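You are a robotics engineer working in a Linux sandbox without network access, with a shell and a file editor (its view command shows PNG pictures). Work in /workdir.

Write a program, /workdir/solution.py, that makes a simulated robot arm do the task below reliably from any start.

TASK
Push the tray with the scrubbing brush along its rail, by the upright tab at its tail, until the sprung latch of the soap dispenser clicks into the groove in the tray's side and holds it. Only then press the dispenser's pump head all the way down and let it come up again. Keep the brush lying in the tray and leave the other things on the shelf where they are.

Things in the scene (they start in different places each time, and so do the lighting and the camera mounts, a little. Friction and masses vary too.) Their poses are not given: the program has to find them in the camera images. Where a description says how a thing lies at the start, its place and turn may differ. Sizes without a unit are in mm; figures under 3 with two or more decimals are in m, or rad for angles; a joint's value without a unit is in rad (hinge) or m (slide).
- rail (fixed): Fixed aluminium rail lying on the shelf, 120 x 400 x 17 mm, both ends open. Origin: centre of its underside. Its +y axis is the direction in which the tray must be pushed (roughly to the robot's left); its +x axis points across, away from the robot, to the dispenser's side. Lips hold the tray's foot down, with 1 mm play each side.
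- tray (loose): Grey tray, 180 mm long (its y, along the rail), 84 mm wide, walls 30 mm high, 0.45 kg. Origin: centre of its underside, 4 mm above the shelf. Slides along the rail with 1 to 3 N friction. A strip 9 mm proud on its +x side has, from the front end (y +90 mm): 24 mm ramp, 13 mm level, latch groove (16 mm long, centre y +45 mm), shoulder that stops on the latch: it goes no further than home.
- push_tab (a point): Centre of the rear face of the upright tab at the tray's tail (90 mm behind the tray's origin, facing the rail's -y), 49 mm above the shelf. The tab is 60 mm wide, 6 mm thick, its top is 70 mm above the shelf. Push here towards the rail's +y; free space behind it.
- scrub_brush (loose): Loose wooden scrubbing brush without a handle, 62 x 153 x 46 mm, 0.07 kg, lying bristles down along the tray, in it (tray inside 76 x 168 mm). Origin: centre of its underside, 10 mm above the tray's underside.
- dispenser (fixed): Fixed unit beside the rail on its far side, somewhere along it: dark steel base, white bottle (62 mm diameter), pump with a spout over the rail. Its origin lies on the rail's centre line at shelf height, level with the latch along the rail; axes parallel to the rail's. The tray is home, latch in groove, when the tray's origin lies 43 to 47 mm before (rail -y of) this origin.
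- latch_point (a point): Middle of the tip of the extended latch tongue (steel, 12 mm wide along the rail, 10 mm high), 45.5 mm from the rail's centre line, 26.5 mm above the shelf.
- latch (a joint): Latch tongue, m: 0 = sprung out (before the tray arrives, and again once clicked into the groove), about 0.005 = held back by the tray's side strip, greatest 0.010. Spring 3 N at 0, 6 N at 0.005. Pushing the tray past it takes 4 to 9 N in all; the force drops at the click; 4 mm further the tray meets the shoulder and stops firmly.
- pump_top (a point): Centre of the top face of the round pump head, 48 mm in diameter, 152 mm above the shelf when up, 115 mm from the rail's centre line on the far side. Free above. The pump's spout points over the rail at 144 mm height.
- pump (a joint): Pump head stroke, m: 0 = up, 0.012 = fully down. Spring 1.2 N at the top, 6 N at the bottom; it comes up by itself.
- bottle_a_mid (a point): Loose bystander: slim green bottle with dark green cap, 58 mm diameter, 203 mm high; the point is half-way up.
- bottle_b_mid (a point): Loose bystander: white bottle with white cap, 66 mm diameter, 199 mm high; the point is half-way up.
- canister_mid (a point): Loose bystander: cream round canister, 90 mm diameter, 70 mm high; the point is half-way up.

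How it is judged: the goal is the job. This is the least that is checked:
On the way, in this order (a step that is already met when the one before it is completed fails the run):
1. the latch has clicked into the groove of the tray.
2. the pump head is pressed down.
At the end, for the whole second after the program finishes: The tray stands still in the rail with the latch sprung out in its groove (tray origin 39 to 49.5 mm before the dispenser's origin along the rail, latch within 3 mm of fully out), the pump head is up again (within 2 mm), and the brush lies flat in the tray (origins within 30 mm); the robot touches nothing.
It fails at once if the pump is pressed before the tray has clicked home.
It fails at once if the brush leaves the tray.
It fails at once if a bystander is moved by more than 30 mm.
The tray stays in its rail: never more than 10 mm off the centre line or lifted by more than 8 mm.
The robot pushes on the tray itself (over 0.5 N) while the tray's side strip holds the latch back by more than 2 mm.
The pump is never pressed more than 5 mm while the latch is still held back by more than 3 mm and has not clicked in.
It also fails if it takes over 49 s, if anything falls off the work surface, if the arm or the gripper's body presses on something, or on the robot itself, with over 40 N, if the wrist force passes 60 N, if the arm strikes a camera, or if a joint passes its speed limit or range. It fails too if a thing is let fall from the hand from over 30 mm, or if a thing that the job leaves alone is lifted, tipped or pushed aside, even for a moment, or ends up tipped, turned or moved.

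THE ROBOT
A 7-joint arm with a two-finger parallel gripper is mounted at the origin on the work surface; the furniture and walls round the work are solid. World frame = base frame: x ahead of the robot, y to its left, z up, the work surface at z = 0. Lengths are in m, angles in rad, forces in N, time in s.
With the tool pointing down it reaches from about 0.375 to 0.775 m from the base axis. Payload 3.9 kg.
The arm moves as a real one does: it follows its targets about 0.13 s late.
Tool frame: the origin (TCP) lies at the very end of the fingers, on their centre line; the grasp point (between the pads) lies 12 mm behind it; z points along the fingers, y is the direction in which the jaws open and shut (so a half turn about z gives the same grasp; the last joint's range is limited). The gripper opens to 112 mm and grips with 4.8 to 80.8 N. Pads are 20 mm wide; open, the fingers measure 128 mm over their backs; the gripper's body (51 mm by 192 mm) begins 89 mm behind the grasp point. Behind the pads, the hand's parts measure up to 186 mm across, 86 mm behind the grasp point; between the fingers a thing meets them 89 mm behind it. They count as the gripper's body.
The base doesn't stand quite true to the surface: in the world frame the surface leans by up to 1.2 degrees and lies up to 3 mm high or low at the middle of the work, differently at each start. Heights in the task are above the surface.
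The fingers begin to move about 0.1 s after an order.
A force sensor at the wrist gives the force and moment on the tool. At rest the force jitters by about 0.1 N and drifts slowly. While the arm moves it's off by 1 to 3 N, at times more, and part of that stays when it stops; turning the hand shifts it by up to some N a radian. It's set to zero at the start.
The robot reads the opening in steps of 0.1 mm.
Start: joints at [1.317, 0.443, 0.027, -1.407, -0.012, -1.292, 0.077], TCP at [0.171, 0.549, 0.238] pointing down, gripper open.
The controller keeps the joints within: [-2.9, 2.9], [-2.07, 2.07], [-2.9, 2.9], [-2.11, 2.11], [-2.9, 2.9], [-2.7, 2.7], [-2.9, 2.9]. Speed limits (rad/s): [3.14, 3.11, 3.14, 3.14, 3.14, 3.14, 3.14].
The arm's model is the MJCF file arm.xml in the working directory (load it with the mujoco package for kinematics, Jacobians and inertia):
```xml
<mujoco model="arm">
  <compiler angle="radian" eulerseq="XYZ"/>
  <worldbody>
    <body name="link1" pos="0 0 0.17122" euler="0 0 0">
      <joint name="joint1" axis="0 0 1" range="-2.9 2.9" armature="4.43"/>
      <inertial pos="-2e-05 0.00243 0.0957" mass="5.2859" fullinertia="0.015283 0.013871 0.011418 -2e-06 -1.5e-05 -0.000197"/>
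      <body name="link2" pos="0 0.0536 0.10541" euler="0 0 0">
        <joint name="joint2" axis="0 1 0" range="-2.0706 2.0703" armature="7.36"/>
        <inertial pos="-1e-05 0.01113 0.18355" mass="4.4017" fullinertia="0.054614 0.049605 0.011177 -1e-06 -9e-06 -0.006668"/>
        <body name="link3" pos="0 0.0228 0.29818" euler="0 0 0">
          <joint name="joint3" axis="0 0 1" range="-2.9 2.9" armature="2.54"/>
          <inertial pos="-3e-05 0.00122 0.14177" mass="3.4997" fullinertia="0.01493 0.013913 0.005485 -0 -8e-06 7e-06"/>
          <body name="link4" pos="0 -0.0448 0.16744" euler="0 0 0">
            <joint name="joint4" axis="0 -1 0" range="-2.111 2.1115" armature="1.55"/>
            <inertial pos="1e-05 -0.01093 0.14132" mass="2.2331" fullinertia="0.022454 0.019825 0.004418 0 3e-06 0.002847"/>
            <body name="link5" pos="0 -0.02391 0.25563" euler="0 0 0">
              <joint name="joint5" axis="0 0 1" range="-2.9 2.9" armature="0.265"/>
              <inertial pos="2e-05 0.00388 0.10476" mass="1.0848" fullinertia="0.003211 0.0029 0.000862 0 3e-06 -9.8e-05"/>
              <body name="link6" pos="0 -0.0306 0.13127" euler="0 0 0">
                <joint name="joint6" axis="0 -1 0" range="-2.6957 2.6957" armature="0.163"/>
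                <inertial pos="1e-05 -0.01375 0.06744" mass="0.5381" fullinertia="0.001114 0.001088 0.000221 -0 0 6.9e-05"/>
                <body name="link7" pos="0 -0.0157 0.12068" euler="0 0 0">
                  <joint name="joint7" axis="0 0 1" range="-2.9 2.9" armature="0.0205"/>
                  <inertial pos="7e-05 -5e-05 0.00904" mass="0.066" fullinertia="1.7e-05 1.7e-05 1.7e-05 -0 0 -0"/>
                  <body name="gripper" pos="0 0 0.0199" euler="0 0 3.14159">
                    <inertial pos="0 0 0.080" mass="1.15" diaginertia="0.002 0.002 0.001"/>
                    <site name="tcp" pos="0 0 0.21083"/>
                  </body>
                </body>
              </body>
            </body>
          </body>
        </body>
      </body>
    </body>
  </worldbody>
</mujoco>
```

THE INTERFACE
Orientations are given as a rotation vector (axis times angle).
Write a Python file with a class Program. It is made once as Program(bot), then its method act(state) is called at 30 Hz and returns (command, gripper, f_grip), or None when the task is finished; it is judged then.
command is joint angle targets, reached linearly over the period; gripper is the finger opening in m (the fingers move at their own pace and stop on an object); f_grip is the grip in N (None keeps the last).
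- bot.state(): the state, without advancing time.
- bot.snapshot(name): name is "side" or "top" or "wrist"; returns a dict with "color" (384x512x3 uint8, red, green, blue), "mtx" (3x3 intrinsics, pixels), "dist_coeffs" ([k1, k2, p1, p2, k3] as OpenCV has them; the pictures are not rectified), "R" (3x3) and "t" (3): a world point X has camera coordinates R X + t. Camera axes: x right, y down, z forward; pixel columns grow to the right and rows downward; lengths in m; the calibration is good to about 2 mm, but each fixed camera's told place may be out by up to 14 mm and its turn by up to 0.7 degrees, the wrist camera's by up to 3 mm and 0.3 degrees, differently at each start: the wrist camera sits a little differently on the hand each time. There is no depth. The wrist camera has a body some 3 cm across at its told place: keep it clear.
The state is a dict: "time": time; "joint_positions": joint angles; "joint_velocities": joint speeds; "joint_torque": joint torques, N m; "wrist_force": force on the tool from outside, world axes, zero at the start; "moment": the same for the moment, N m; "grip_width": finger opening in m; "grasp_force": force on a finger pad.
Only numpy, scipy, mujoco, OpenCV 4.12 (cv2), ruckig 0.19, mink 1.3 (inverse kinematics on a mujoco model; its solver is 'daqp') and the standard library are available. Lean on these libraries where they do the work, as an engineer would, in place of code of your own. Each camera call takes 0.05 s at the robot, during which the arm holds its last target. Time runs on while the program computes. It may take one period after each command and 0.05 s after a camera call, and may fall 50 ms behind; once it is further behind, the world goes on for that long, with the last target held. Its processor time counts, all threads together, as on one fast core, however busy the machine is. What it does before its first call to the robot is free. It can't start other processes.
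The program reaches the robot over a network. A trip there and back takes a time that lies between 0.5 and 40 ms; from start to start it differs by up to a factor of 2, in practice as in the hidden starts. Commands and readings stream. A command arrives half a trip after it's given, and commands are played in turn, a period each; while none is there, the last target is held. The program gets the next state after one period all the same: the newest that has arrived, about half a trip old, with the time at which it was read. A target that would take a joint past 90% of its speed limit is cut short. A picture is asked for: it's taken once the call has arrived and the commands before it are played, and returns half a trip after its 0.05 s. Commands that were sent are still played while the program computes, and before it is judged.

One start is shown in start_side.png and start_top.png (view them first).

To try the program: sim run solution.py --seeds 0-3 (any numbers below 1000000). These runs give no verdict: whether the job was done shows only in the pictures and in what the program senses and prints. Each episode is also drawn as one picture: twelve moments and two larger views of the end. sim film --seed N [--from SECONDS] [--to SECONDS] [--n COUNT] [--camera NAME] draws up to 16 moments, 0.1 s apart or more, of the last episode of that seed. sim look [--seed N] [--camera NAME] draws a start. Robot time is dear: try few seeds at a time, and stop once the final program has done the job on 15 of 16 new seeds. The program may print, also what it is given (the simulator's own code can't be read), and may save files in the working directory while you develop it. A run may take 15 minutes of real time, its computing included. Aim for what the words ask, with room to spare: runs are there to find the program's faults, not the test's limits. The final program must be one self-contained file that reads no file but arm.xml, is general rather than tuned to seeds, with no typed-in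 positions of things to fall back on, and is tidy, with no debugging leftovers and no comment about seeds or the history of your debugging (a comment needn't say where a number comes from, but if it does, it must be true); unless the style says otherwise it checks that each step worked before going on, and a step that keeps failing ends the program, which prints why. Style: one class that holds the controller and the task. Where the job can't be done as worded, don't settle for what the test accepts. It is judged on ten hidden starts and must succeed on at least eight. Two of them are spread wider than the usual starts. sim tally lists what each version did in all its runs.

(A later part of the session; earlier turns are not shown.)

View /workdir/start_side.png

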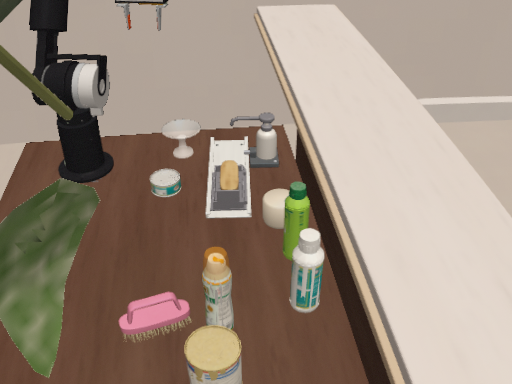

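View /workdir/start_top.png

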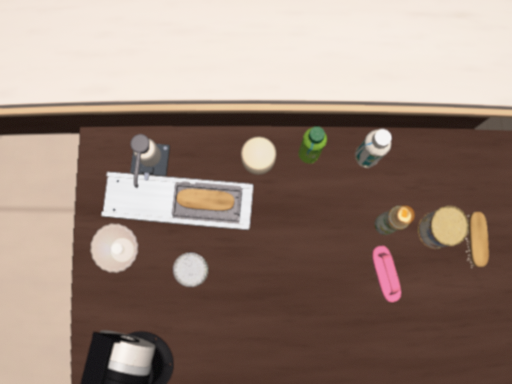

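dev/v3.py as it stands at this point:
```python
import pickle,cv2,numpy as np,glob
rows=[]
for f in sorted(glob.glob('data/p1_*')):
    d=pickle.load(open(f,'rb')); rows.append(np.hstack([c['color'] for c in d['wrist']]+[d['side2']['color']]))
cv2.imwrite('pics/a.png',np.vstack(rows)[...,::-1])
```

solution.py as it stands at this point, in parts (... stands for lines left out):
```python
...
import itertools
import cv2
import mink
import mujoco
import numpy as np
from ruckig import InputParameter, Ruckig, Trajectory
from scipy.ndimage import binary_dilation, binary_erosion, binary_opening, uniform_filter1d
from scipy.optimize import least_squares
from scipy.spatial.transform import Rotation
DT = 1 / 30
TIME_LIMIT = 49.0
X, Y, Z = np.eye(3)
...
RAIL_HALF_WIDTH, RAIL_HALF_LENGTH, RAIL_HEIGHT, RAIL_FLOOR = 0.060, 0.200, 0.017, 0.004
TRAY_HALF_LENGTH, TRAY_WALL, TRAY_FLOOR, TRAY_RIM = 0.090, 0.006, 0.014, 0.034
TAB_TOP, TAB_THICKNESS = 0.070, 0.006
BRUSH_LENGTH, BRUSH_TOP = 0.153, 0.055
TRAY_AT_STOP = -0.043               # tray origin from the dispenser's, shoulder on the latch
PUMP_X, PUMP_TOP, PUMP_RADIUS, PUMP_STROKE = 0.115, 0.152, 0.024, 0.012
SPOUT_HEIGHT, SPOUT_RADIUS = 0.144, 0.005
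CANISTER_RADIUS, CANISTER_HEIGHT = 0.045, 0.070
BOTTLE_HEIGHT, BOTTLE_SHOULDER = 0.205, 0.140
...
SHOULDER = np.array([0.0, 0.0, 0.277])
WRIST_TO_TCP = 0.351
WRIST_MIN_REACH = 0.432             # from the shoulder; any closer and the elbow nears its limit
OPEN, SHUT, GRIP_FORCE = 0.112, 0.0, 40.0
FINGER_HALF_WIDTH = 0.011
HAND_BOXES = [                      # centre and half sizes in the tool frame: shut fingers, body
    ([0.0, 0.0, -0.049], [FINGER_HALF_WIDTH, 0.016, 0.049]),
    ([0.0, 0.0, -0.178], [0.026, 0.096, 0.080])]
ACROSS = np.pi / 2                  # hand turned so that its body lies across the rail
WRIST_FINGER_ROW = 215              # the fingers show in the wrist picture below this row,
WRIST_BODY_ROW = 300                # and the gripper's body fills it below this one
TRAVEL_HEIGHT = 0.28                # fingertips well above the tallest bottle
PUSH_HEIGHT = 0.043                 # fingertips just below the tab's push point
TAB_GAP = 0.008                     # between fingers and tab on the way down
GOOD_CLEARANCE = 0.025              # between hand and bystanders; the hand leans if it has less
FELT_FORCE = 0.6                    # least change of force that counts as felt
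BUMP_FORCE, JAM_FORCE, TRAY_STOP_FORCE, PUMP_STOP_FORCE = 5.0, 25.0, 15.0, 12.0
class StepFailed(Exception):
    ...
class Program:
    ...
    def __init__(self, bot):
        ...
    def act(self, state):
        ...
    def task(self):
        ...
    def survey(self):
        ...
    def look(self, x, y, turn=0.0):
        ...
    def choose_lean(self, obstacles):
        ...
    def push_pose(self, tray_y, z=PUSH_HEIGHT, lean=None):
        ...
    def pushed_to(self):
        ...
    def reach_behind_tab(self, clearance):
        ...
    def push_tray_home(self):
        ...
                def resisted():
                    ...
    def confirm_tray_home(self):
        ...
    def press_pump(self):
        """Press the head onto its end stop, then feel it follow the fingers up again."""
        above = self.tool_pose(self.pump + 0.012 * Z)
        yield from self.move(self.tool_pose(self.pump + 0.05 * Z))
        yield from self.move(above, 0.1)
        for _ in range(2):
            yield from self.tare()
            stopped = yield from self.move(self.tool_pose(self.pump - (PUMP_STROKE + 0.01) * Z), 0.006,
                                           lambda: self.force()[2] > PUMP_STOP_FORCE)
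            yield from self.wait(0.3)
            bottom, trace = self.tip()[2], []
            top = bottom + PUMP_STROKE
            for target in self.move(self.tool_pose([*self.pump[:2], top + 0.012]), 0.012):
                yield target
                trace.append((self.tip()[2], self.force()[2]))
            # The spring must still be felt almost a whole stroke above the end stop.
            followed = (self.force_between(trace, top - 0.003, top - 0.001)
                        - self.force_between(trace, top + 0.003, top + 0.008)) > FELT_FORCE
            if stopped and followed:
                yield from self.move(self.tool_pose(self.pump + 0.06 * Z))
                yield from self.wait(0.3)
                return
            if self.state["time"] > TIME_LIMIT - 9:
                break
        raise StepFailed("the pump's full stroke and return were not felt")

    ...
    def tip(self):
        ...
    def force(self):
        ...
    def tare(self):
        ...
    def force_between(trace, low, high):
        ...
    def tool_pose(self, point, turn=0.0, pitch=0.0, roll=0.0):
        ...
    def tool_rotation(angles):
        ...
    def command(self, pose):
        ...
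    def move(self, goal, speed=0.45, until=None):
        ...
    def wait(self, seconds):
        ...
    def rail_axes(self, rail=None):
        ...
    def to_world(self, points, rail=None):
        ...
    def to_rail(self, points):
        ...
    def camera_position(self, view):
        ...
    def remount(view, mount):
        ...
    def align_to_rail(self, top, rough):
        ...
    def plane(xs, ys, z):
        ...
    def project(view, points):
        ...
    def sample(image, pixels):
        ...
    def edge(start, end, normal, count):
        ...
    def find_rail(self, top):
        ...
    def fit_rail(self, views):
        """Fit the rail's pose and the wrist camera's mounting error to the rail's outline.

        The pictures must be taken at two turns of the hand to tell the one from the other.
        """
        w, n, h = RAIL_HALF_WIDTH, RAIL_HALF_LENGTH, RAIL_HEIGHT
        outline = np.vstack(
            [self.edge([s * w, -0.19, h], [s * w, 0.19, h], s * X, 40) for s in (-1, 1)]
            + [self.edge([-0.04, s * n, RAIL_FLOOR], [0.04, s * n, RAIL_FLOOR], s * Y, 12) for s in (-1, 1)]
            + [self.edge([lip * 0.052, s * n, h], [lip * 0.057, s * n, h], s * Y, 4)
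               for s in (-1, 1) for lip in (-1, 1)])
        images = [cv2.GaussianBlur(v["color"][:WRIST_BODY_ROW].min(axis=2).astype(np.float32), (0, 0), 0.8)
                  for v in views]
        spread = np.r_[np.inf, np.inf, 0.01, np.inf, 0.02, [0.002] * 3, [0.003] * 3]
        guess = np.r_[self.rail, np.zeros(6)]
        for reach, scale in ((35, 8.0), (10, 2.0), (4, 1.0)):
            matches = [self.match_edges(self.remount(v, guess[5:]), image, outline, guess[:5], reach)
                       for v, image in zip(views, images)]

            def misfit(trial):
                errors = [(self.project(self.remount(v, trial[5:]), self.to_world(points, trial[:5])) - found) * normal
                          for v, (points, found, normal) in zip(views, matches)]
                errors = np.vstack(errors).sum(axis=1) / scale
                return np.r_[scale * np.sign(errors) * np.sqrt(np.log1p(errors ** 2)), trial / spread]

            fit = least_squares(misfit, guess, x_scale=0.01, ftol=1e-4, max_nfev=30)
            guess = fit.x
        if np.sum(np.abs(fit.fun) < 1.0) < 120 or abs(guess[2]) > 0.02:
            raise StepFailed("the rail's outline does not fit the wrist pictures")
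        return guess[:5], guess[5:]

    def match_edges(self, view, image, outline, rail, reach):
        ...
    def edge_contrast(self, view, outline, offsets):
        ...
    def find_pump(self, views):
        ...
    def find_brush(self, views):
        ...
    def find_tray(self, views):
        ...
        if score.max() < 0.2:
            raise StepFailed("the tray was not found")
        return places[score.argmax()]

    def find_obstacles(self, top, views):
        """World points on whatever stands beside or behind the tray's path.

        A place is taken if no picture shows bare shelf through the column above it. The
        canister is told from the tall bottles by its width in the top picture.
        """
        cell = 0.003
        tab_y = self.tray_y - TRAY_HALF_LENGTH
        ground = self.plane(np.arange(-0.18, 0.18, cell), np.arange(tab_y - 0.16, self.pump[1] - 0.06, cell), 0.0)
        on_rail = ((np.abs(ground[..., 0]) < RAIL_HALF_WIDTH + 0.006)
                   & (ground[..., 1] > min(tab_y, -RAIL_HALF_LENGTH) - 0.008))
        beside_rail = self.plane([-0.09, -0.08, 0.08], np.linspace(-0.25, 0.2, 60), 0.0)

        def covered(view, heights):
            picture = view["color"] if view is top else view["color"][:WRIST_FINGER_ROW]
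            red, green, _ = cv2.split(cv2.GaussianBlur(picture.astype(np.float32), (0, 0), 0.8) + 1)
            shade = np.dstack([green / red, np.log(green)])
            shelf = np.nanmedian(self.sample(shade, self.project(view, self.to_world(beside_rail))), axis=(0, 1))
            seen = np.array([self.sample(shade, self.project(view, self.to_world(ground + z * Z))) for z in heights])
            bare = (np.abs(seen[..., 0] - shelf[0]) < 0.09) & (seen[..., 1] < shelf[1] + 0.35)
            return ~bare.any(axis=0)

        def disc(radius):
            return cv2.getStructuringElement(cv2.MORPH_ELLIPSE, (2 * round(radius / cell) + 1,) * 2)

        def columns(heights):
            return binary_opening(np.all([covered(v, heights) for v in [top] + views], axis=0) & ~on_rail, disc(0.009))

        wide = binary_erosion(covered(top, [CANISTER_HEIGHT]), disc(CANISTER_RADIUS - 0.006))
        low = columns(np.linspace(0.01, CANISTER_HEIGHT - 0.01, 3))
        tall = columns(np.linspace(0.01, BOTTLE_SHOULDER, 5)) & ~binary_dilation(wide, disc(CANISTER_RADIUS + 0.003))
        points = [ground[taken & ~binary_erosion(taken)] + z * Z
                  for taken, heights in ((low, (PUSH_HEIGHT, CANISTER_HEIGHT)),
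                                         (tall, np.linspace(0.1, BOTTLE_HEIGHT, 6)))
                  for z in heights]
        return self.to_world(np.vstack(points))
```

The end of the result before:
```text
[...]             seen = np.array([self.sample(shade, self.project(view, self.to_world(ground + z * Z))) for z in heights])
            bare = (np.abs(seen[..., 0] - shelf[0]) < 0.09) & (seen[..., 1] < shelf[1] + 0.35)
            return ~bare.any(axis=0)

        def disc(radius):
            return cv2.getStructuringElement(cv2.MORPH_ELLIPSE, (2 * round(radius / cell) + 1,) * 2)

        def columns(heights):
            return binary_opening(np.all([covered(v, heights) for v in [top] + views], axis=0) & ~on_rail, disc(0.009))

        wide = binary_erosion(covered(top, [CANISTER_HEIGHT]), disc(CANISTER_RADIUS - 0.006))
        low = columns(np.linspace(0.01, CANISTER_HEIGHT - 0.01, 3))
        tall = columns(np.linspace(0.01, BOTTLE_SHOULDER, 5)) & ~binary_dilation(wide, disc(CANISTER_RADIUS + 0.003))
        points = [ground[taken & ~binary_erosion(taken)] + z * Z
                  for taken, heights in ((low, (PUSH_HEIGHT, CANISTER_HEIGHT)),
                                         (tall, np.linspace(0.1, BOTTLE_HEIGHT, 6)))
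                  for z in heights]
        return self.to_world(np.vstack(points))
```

```bash
cd /workdir; python - <<'E'
s=open('solution.py').read()
s=s.replace('''        ground = self.plane(np.arange(-0.18, 0.18, cell), np.arange(tab_y - 0.16, self.pump[1] - 0.06, cell), 0.0)
        on_rail = ((np.abs(ground[..., 0]) < RAIL_HALF_WIDTH + 0.006)
                   & (ground[..., 1] > min(tab_y, -RAIL_HALF_LENGTH) - 0.008))
''','''        ground = self.plane(np.arange(-0.24, 0.24, cell), np.arange(tab_y - 0.22, RAIL_HALF_LENGTH, cell), 0.0)
        x, y = ground[..., 0], ground[..., 1]
        on_rail = (np.abs(x) < RAIL_HALF_WIDTH + 0.006) & (y > min(tab_y, -RAIL_HALF_LENGTH) - 0.008)
        round_path = ~on_rail & (y < self.pump[1] - 0.06)
''')
s=s.replace("axis=0) & ~on_rail, disc(0.009))","axis=0) & round_path, disc(0.009))")
s=s.replace('''            return binary_opening(np.all([covered(v, heights) for v in [top] + views], axis=0) & round_path, disc(0.009))
''','''            taken = np.all([covered(view, heights) for view in [top] + views], axis=0)
            return binary_opening(taken & round_path, disc(0.009))
''')
s=s.replace('''above it. The
        canister is told from the tall bottles by its width in the top picture.''','''above it. Things
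        as wide as the canister in the top picture are low; the others count as tall bottles.''')
s=s.replace('''        above = self.tool_pose(self.pump + 0.012 * Z)
''','').replace("self.move(above, 0.1)","self.move(self.tool_pose(self.pump + 0.012 * Z), 0.1)")
s=s.replace("        for reach, scale in ((35","        # Each round matches edges within a shorter reach and discounts errors beyond scale (pixels).\n        for reach, scale in ((35")
open('solution.py','w').write(s)
E
cat > dev/obs.py <<'E'
import sys,pickle,glob,time;sys.path.insert(0,'.')
from solution import *
class B:
    def state(s): return {'joint_positions':[1.317, 0.443, 0.027, -1.407, -0.012, -1.292, 0.077]}
R=[]
for f in sorted(glob.glob('data/[rsf][12]_*')):
    d=pickle.load(open(f,'rb'));p=Program(B());rough=p.find_rail(d['top']);p.rail=d['rail'];p.pump=d['pump'];p.tray_y=d['tray']
    top=p.align_to_rail(d['top'],rough);t=time.process_time()
    ob=p.find_obstacles(top,[p.remount(v,d['mount']) for v in d['wrist'][:3]]);l,c=p.choose_lean(ob);print(f,np.degrees(l),round(c,4),len(ob),round(time.process_time()-t,2))
    im=cv2.resize(top['color'],None,fx=2,fy=2);r=p.to_rail(ob);g=r*[1,1,0]
    for u,z in zip(p.project(top,p.to_world(g)),r[:,2]): cv2.circle(im,tuple((u*2).astype(int)),0,(255,0,0) if z>.08 else (0,0,255))
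    R.append(im[200:600,130:790])
while len(R)%3: R.append(R[0]*0)
cv2.imwrite('pics/a.png',np.vstack([np.hstack(R[i:i+3]) for i in range(0,len(R),3)])[...,::-1])
E
python dev/obs.py; awk 'length>120' solution.py
```

View /workdir/pics/a.png

```text
data/f1_4537_448.pkl [0. 0.] 0.0425 870 0.16
data/r1_4535_157.pkl [0. 0.] 0.07 1420 0.16
data/r1_4661_306.pkl [0. 0.] 0.08 714 0.15
data/r2_4271_164.pkl [0. 0.] 0.0809 310 0.14
data/r2_4732_477.pkl [0. 0.] 0.0738 1456 0.16
data/r2_4823_1968.pkl [  0. -15.] 0.0189 3410 0.22
data/r2_4830_1445.pkl [6. 0.] 0.0181 2958 0.2
data/s1_4400_2418.pkl [0. 0.] 0.0259 2576 0.2
data/s1_4695_848.pkl [0. 0.] 0.0202 2344 0.19
data/s1_4823_1967.pkl [  0. -15.] 0.0189 3410 0.22
data/s1_4830_1445.pkl [6. 0.] 0.0181 2958 0.2
```

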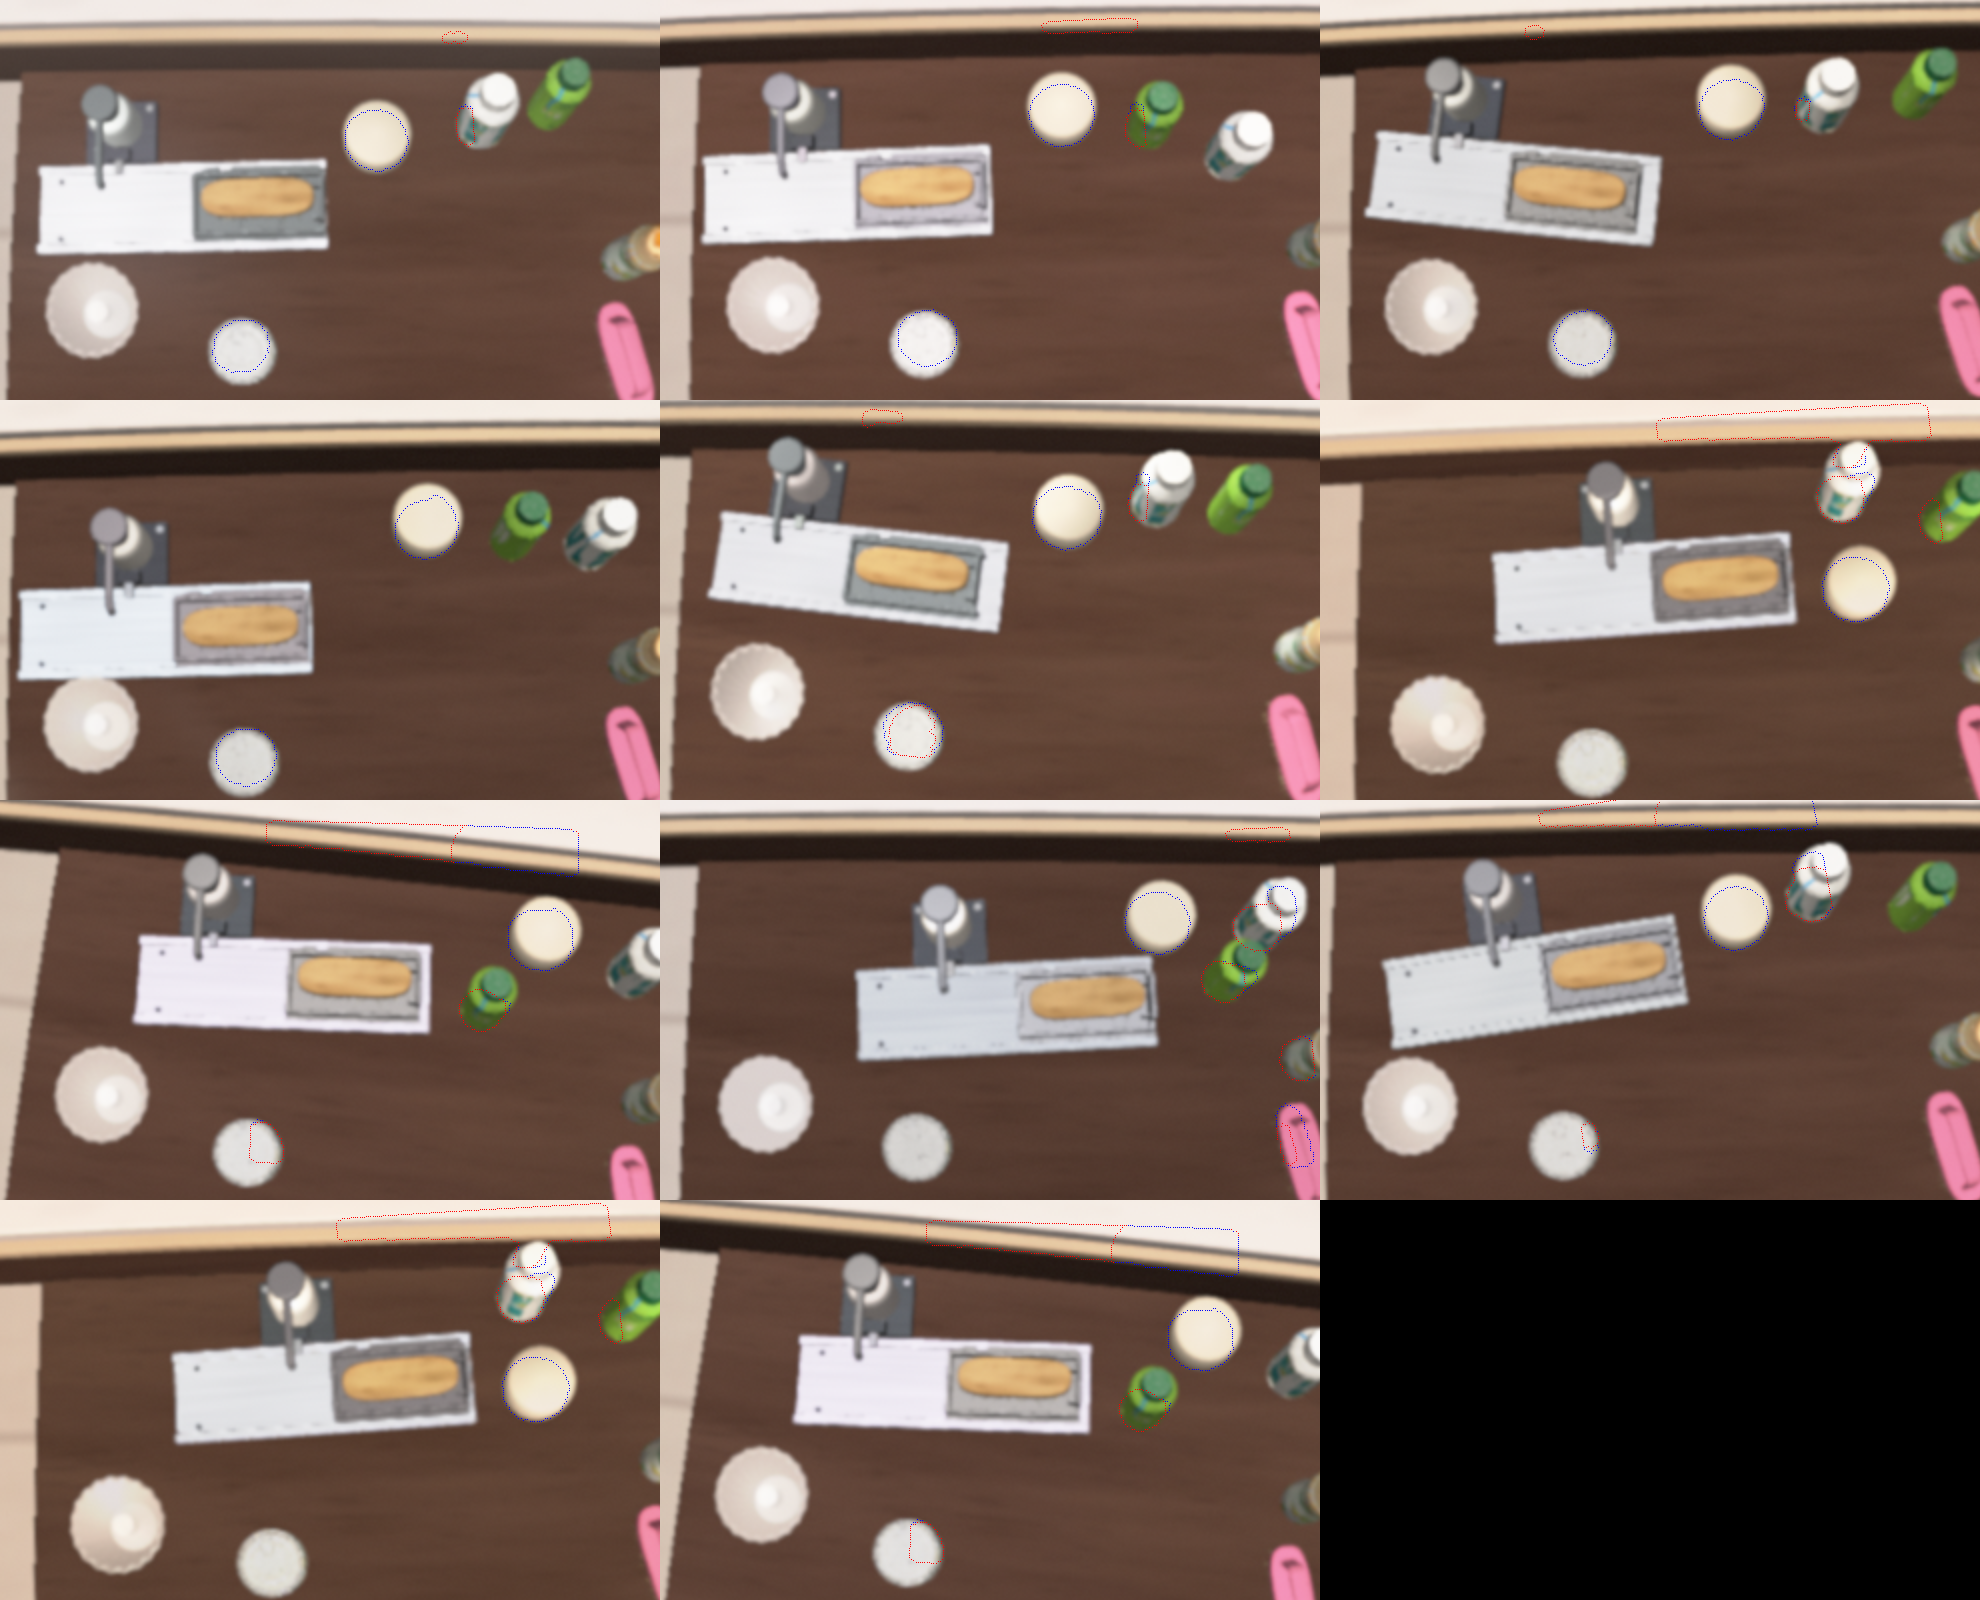

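```bash
cd /workdir; sim run solution.py --seeds 5000-5003 | tee data/final.txt
```

```text
seed 5000: ran (36.21 s, 0.72 s of it while the program computed)
  peaks (forces smoothed over 0.04 s; joint_speed as a share of its limit): {'wrist_N': 18.84, 'joint_speed': 0.53}
  printed:
    Done: the tray is latched and the pump was pressed.
seed 5001: ran (35.68 s, 0.68 s of it while the program computed)
  peaks (forces smoothed over 0.04 s; joint_speed as a share of its limit): {'wrist_N': 17.89, 'joint_speed': 0.54}
  printed:
    Done: the tray is latched and the pump was pressed.
seed 5002: ran (35.27 s, 0.72 s of it while the program computed)
  peaks (forces smoothed over 0.04 s; joint_speed as a share of its limit): {'wrist_N': 18.33, 'joint_speed': 0.54}
  printed:
    Done: the tray is latched and the pump was pressed.
seed 5003: ran (36.4 s, 0.73 s of it while the program computed)
  peaks (forces smoothed over 0.04 s; joint_speed as a share of its limit): {'wrist_N': 18.42, 'joint_speed': 0.55}
  printed:
    Done: the tray is latched and the pump was pressed.
seed 5000 drawn, picture: /workdir/pics/film_31_5000.png
seed 5001 drawn, picture: /workdir/pics/film_31_5001.png
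seed 5002 drawn, picture: /workdir/pics/film_31_5002.png
seed 5003 drawn, picture: /workdir/pics/film_31_5003.png
4 run
```

View /workdir/pics/film_31_5000.png

```bash
cd /workdir; for r in 5004-5007 5008-5011 5012-5015; do sim run solution.py --seeds $r | tee -a data/final.txt | grep -v drawn; [ $(grep -c "^seed .*: " <(grep -v drawn data/final.txt)) -eq $(grep -c Done data/final.txt) ] || break; done
```

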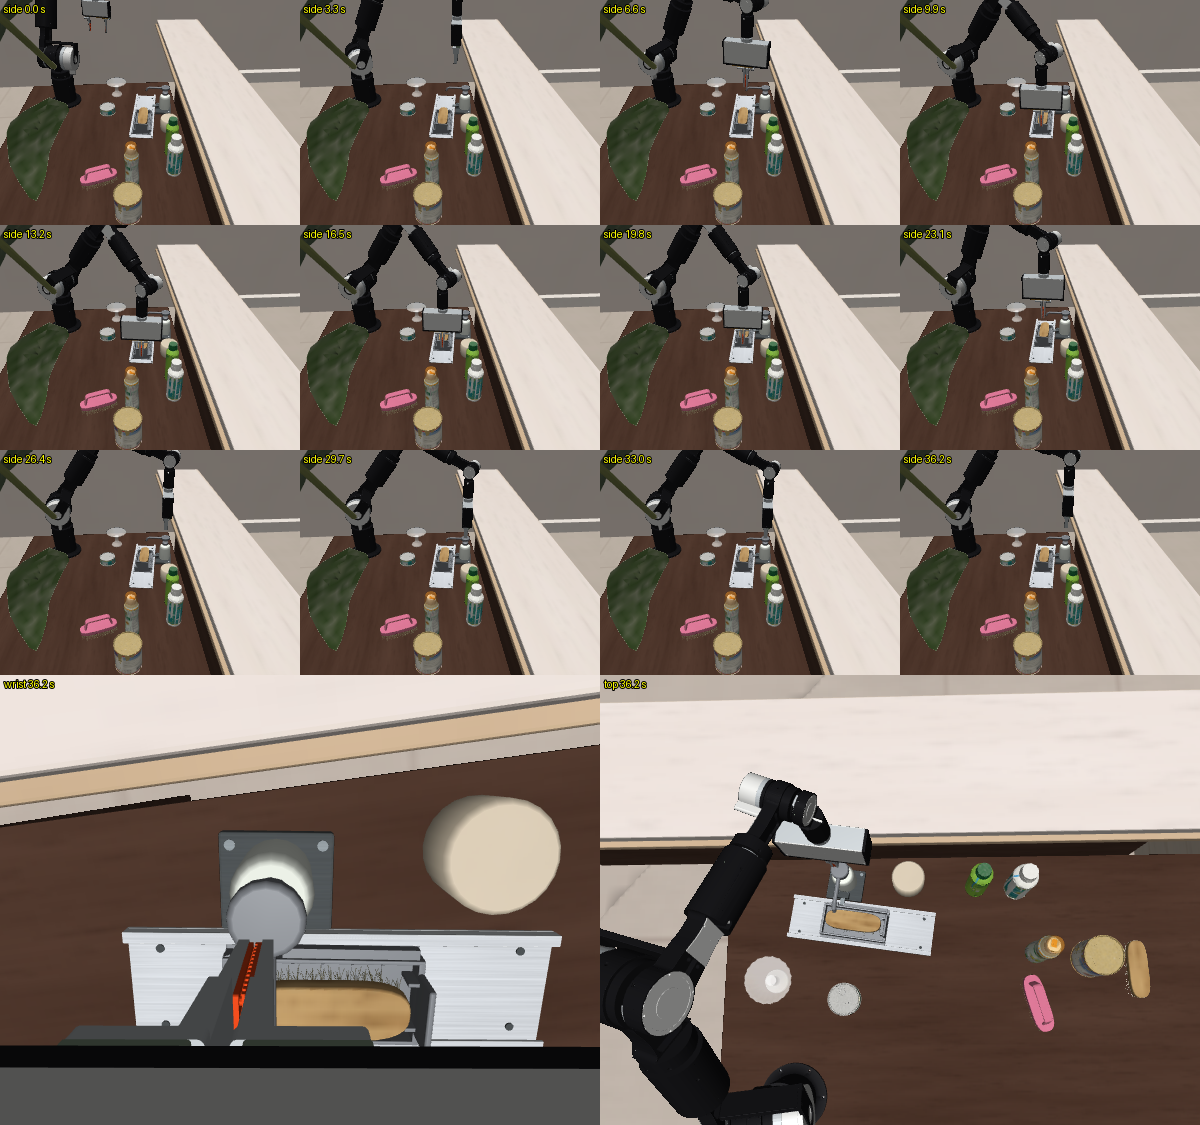

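```text
seed 5004: ran (36.39 s, 0.69 s of it while the program computed)
  peaks (forces smoothed over 0.04 s; joint_speed as a share of its limit): {'wrist_N': 18.94, 'joint_speed': 0.54}
  printed:
    Done: the tray is latched and the pump was pressed.
seed 5005: ran (36.76 s, 0.81 s of it while the program computed)
  peaks (forces smoothed over 0.04 s; joint_speed as a share of its limit): {'wrist_N': 17.92, 'joint_speed': 0.53}
  printed:
    Done: the tray is latched and the pump was pressed.
seed 5006: ran (37.27 s, 0.78 s of it while the program computed)
  peaks (forces smoothed over 0.04 s; joint_speed as a share of its limit): {'wrist_N': 17.92, 'joint_speed': 0.53}
  printed:
    Done: the tray is latched and the pump was pressed.
seed 5007: ran (35.18 s, 0.73 s of it while the program computed)
  peaks (forces smoothed over 0.04 s; joint_speed as a share of its limit): {'wrist_N': 19.11, 'joint_speed': 0.53}
  printed:
    Done: the tray is latched and the pump was pressed.
4 run
seed 5008: ran (35.73 s, 0.7 s of it while the program computed)
  peaks (forces smoothed over 0.04 s; joint_speed as a share of its limit): {'wrist_N': 17.88, 'joint_speed': 0.53}
  printed:
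    Done: the tray is latched and the pump was pressed.
seed 5009: ran (35.18 s, 0.68 s of it while the program computed)
  peaks (forces smoothed over 0.04 s; joint_speed as a share of its limit): {'wrist_N': 18.16, 'joint_speed': 0.54}
  printed:
    Done: the tray is latched and the pump was pressed.
seed 5010: ran (37.13 s, 0.7 s of it while the program computed)
  peaks (forces smoothed over 0.04 s; joint_speed as a share of its limit): {'wrist_N': 17.88, 'joint_speed': 0.54}
  printed:
    Done: the tray is latched and the pump was pressed.
seed 5011: ran (35.38 s, 0.69 s of it while the program computed)
  peaks (forces smoothed over 0.04 s; joint_speed as a share of its limit): {'wrist_N': 18.71, 'joint_speed': 0.54}
  printed:
    Done: the tray is latched and the pump was pressed.
4 run
seed 5012: ran (36.72 s, 0.71 s of it while the program computed)
  peaks (forces smoothed over 0.04 s; joint_speed as a share of its limit): {'wrist_N': 18.52, 'joint_speed': 0.53}
  printed:
    Done: the tray is latched and the pump was pressed.
seed 5013: ran (35.91 s, 0.71 s of it while the program computed)
  peaks (forces smoothed over 0.04 s; joint_speed as a share of its limit): {'wrist_N': 16.69, 'joint_speed': 0.52}
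  printed:
    Done: the tray is latched and the pump was pressed.
seed 5014: ran (37.17 s, 0.7 s of it while the program computed)
  peaks (forces smoothed over 0.04 s; joint_speed as a share of its limit): {'wrist_N': 19.53, 'joint_speed': 0.54}
  printed:
    Done: the tray is latched and the pump was pressed.
seed 5015: ran (37.73 s, 0.7 s of it while the program computed)
  peaks (forces smoothed over 0.04 s; joint_speed as a share of its limit): {'wrist_N': 18.84, 'joint_speed': 0.53}
  printed:
    Done: the tray is latched and the pump was pressed.
4 run
```

```bash
cd /workdir; python - <<'E'
import cv2,numpy as np,glob
R=[]
for s in range(5000,5016):
    a=cv2.imread(glob.glob(f'pics/film_*_{s}.png')[0])
    d=np.clip(cv2.absdiff(a[:225,:300],a[450:675,900:1200]).astype(int)*4,0,255).astype(np.uint8)
    t=np.vstack([np.hstack([a[820:1050,130:480],np.zeros((230,150,3),np.uint8)]),np.hstack([a[810:1035,740:1040],d[:,30:230]])])
    cv2.putText(t,str(s),(380,40),0,.8,(0,255,255),2);R.append(t)
cv2.imwrite('pics/a.png',np.vstack([np.hstack(R[i:i+4]) for i in range(0,16,4)]))
E
sim tally; grep -nE "dbg|seed|pickle" solution.py
```

View /workdir/pics/a.png

```text
version 1, dev/probe0.py: 8 runs, on seeds 0-7; peak wrist force 0 N, highest fall 0 mm, largest shift of a thing to be left alone 0 mm
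version 2, dev/probe1.py: 4 runs, on seeds 0-3; peak wrist force 2 N, highest fall 0 mm, largest shift of a thing to be left alone 0 mm
version 3, dev/logged.py: 2 runs, on seeds 2-3; peak wrist force 17 N, highest fall 0 mm, largest shift of a thing to be left alone 0 mm
version 4, dev/logged.py: 4 runs, on seeds 111,114,124,126; peak wrist force 2 N, highest fall 0 mm, largest shift of a thing to be left alone 0 mm
version 5, dev/logged.py: 4 runs, on seeds 111,114,124,147; peak wrist force 16 N, highest fall 0 mm, largest shift of a thing to be left alone 0 mm
version 6, dev/logged.py: 4 runs, on seeds 111,123-124,147; peak wrist force 19 N, highest fall 0 mm, largest shift of a thing to be left alone 0 mm
version 7, dev/logged.py: 1 runs, on seeds 121; peak wrist force 19 N, highest fall 0 mm, largest shift of a thing to be left alone 0 mm
version 8, solution.py as it stands: 16 runs, on seeds 5000-5015; peak wrist force 20 N, highest fall 0 mm, largest shift of a thing to be left alone 0 mm
```

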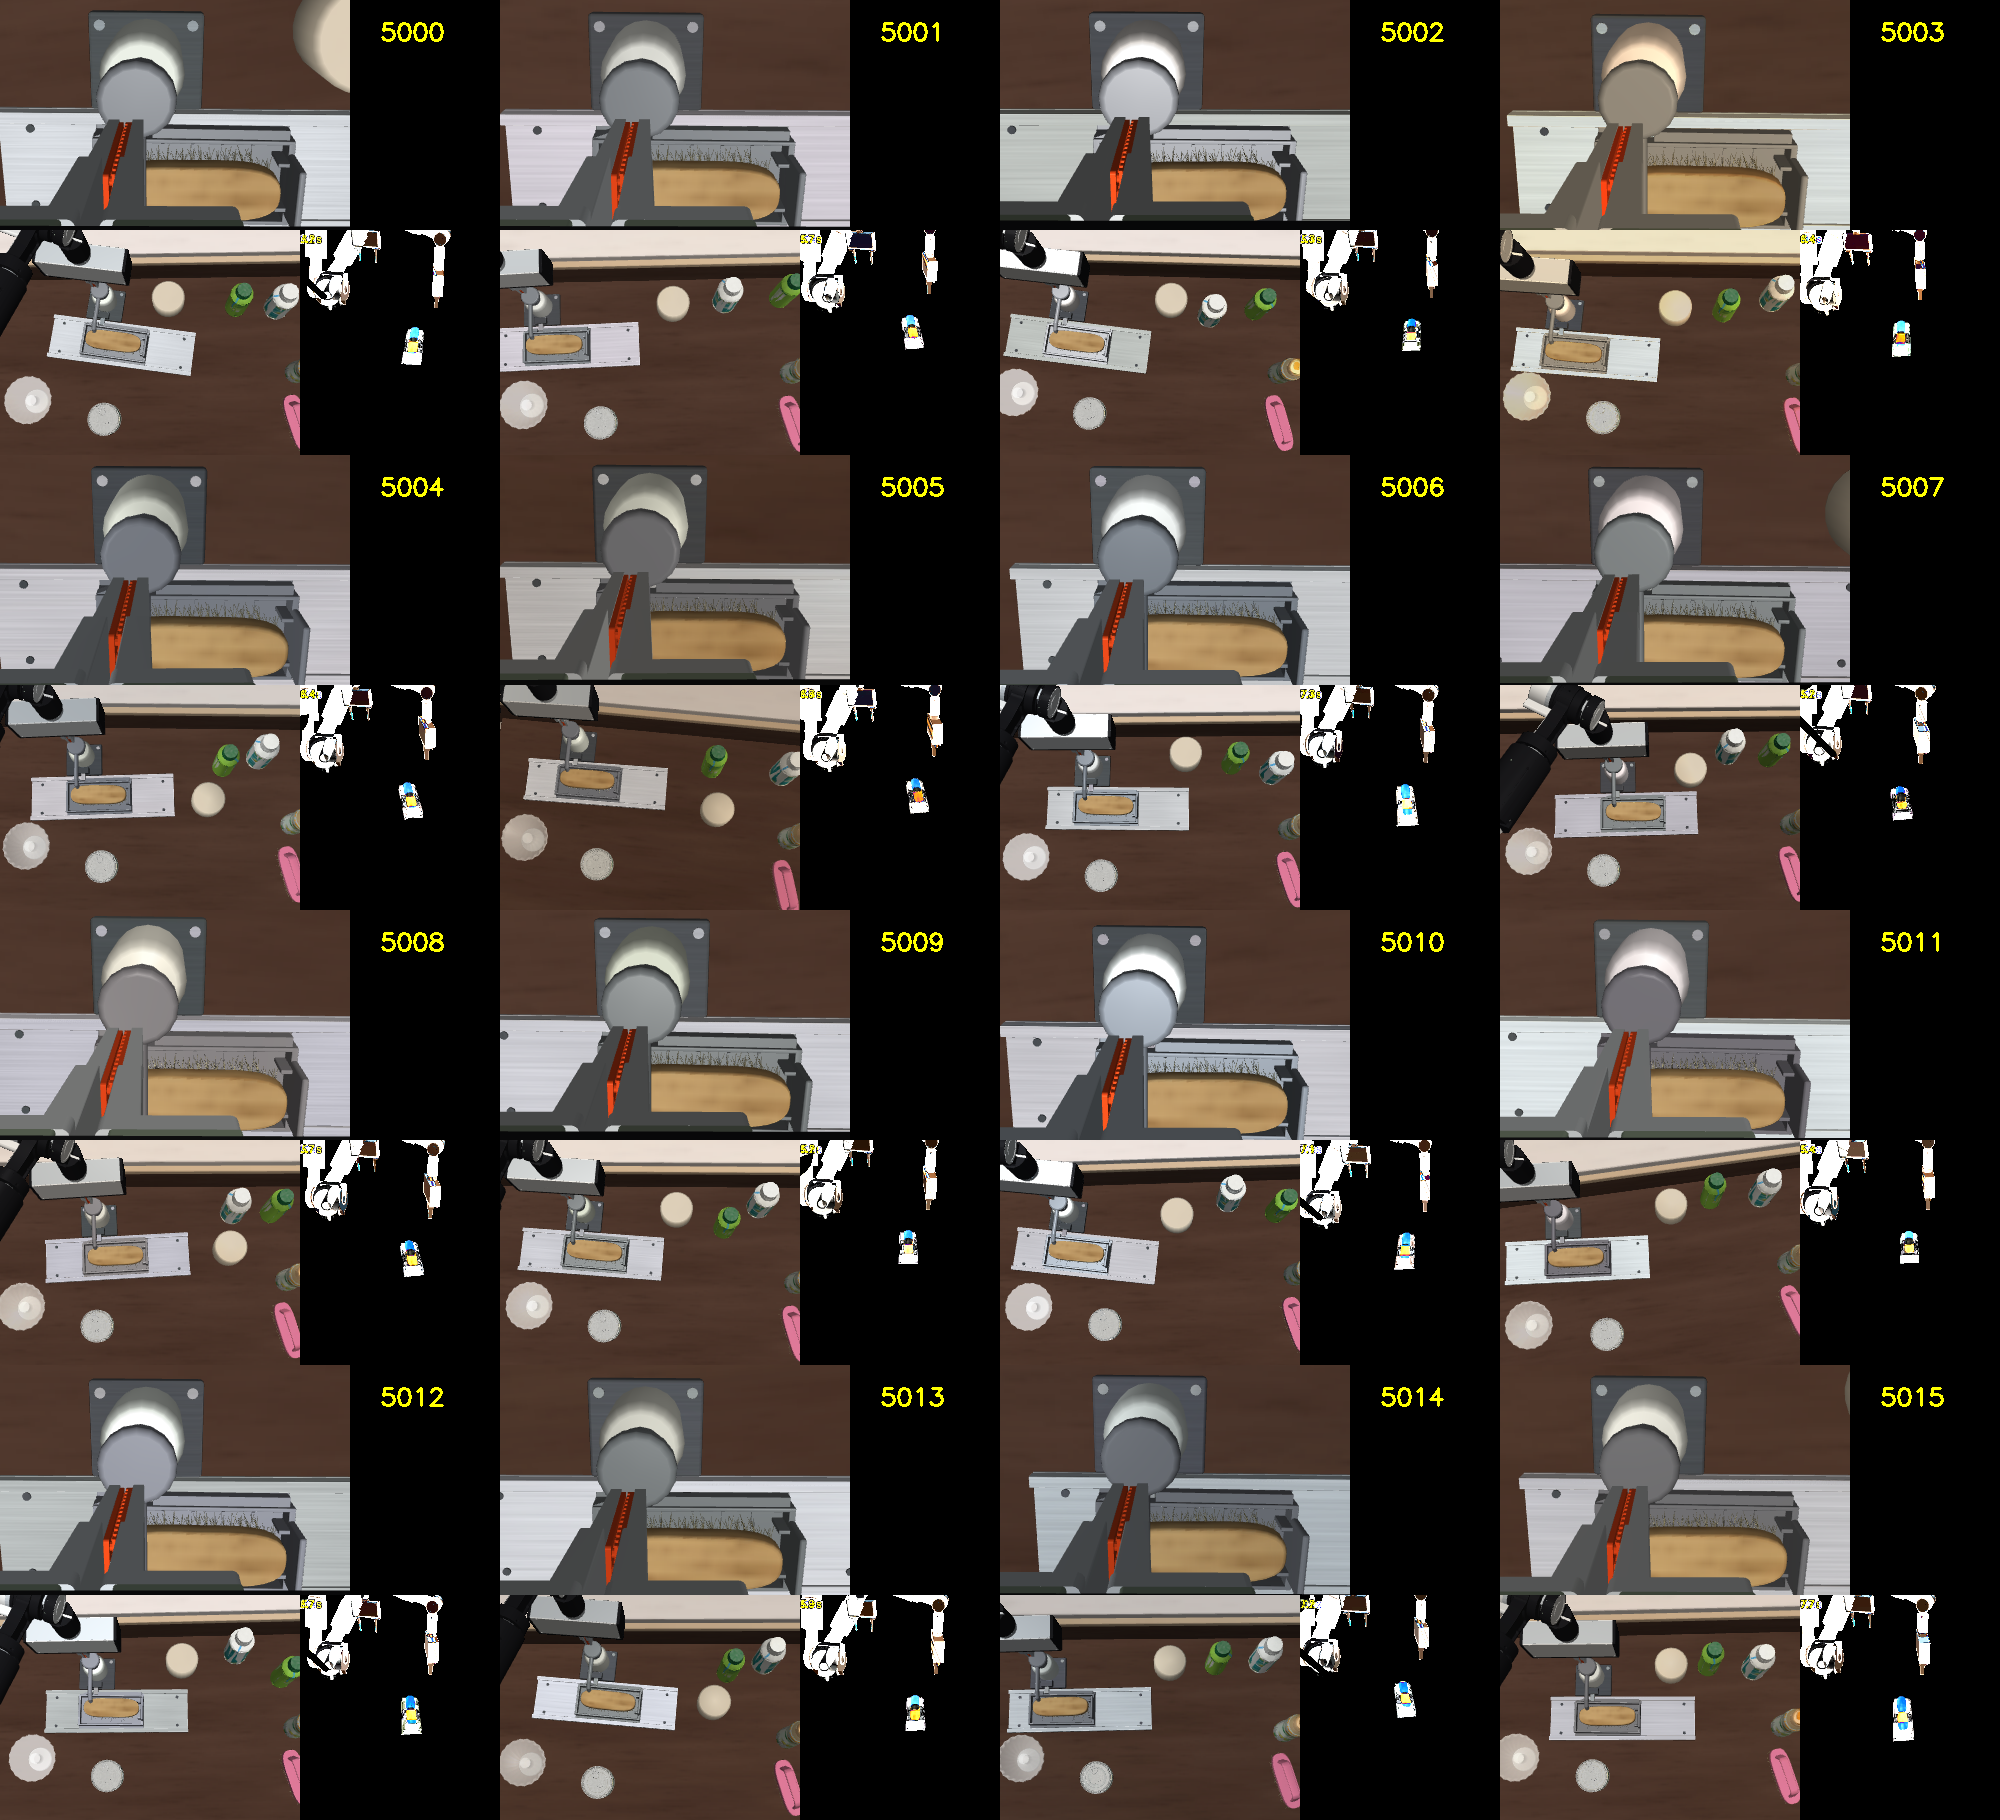

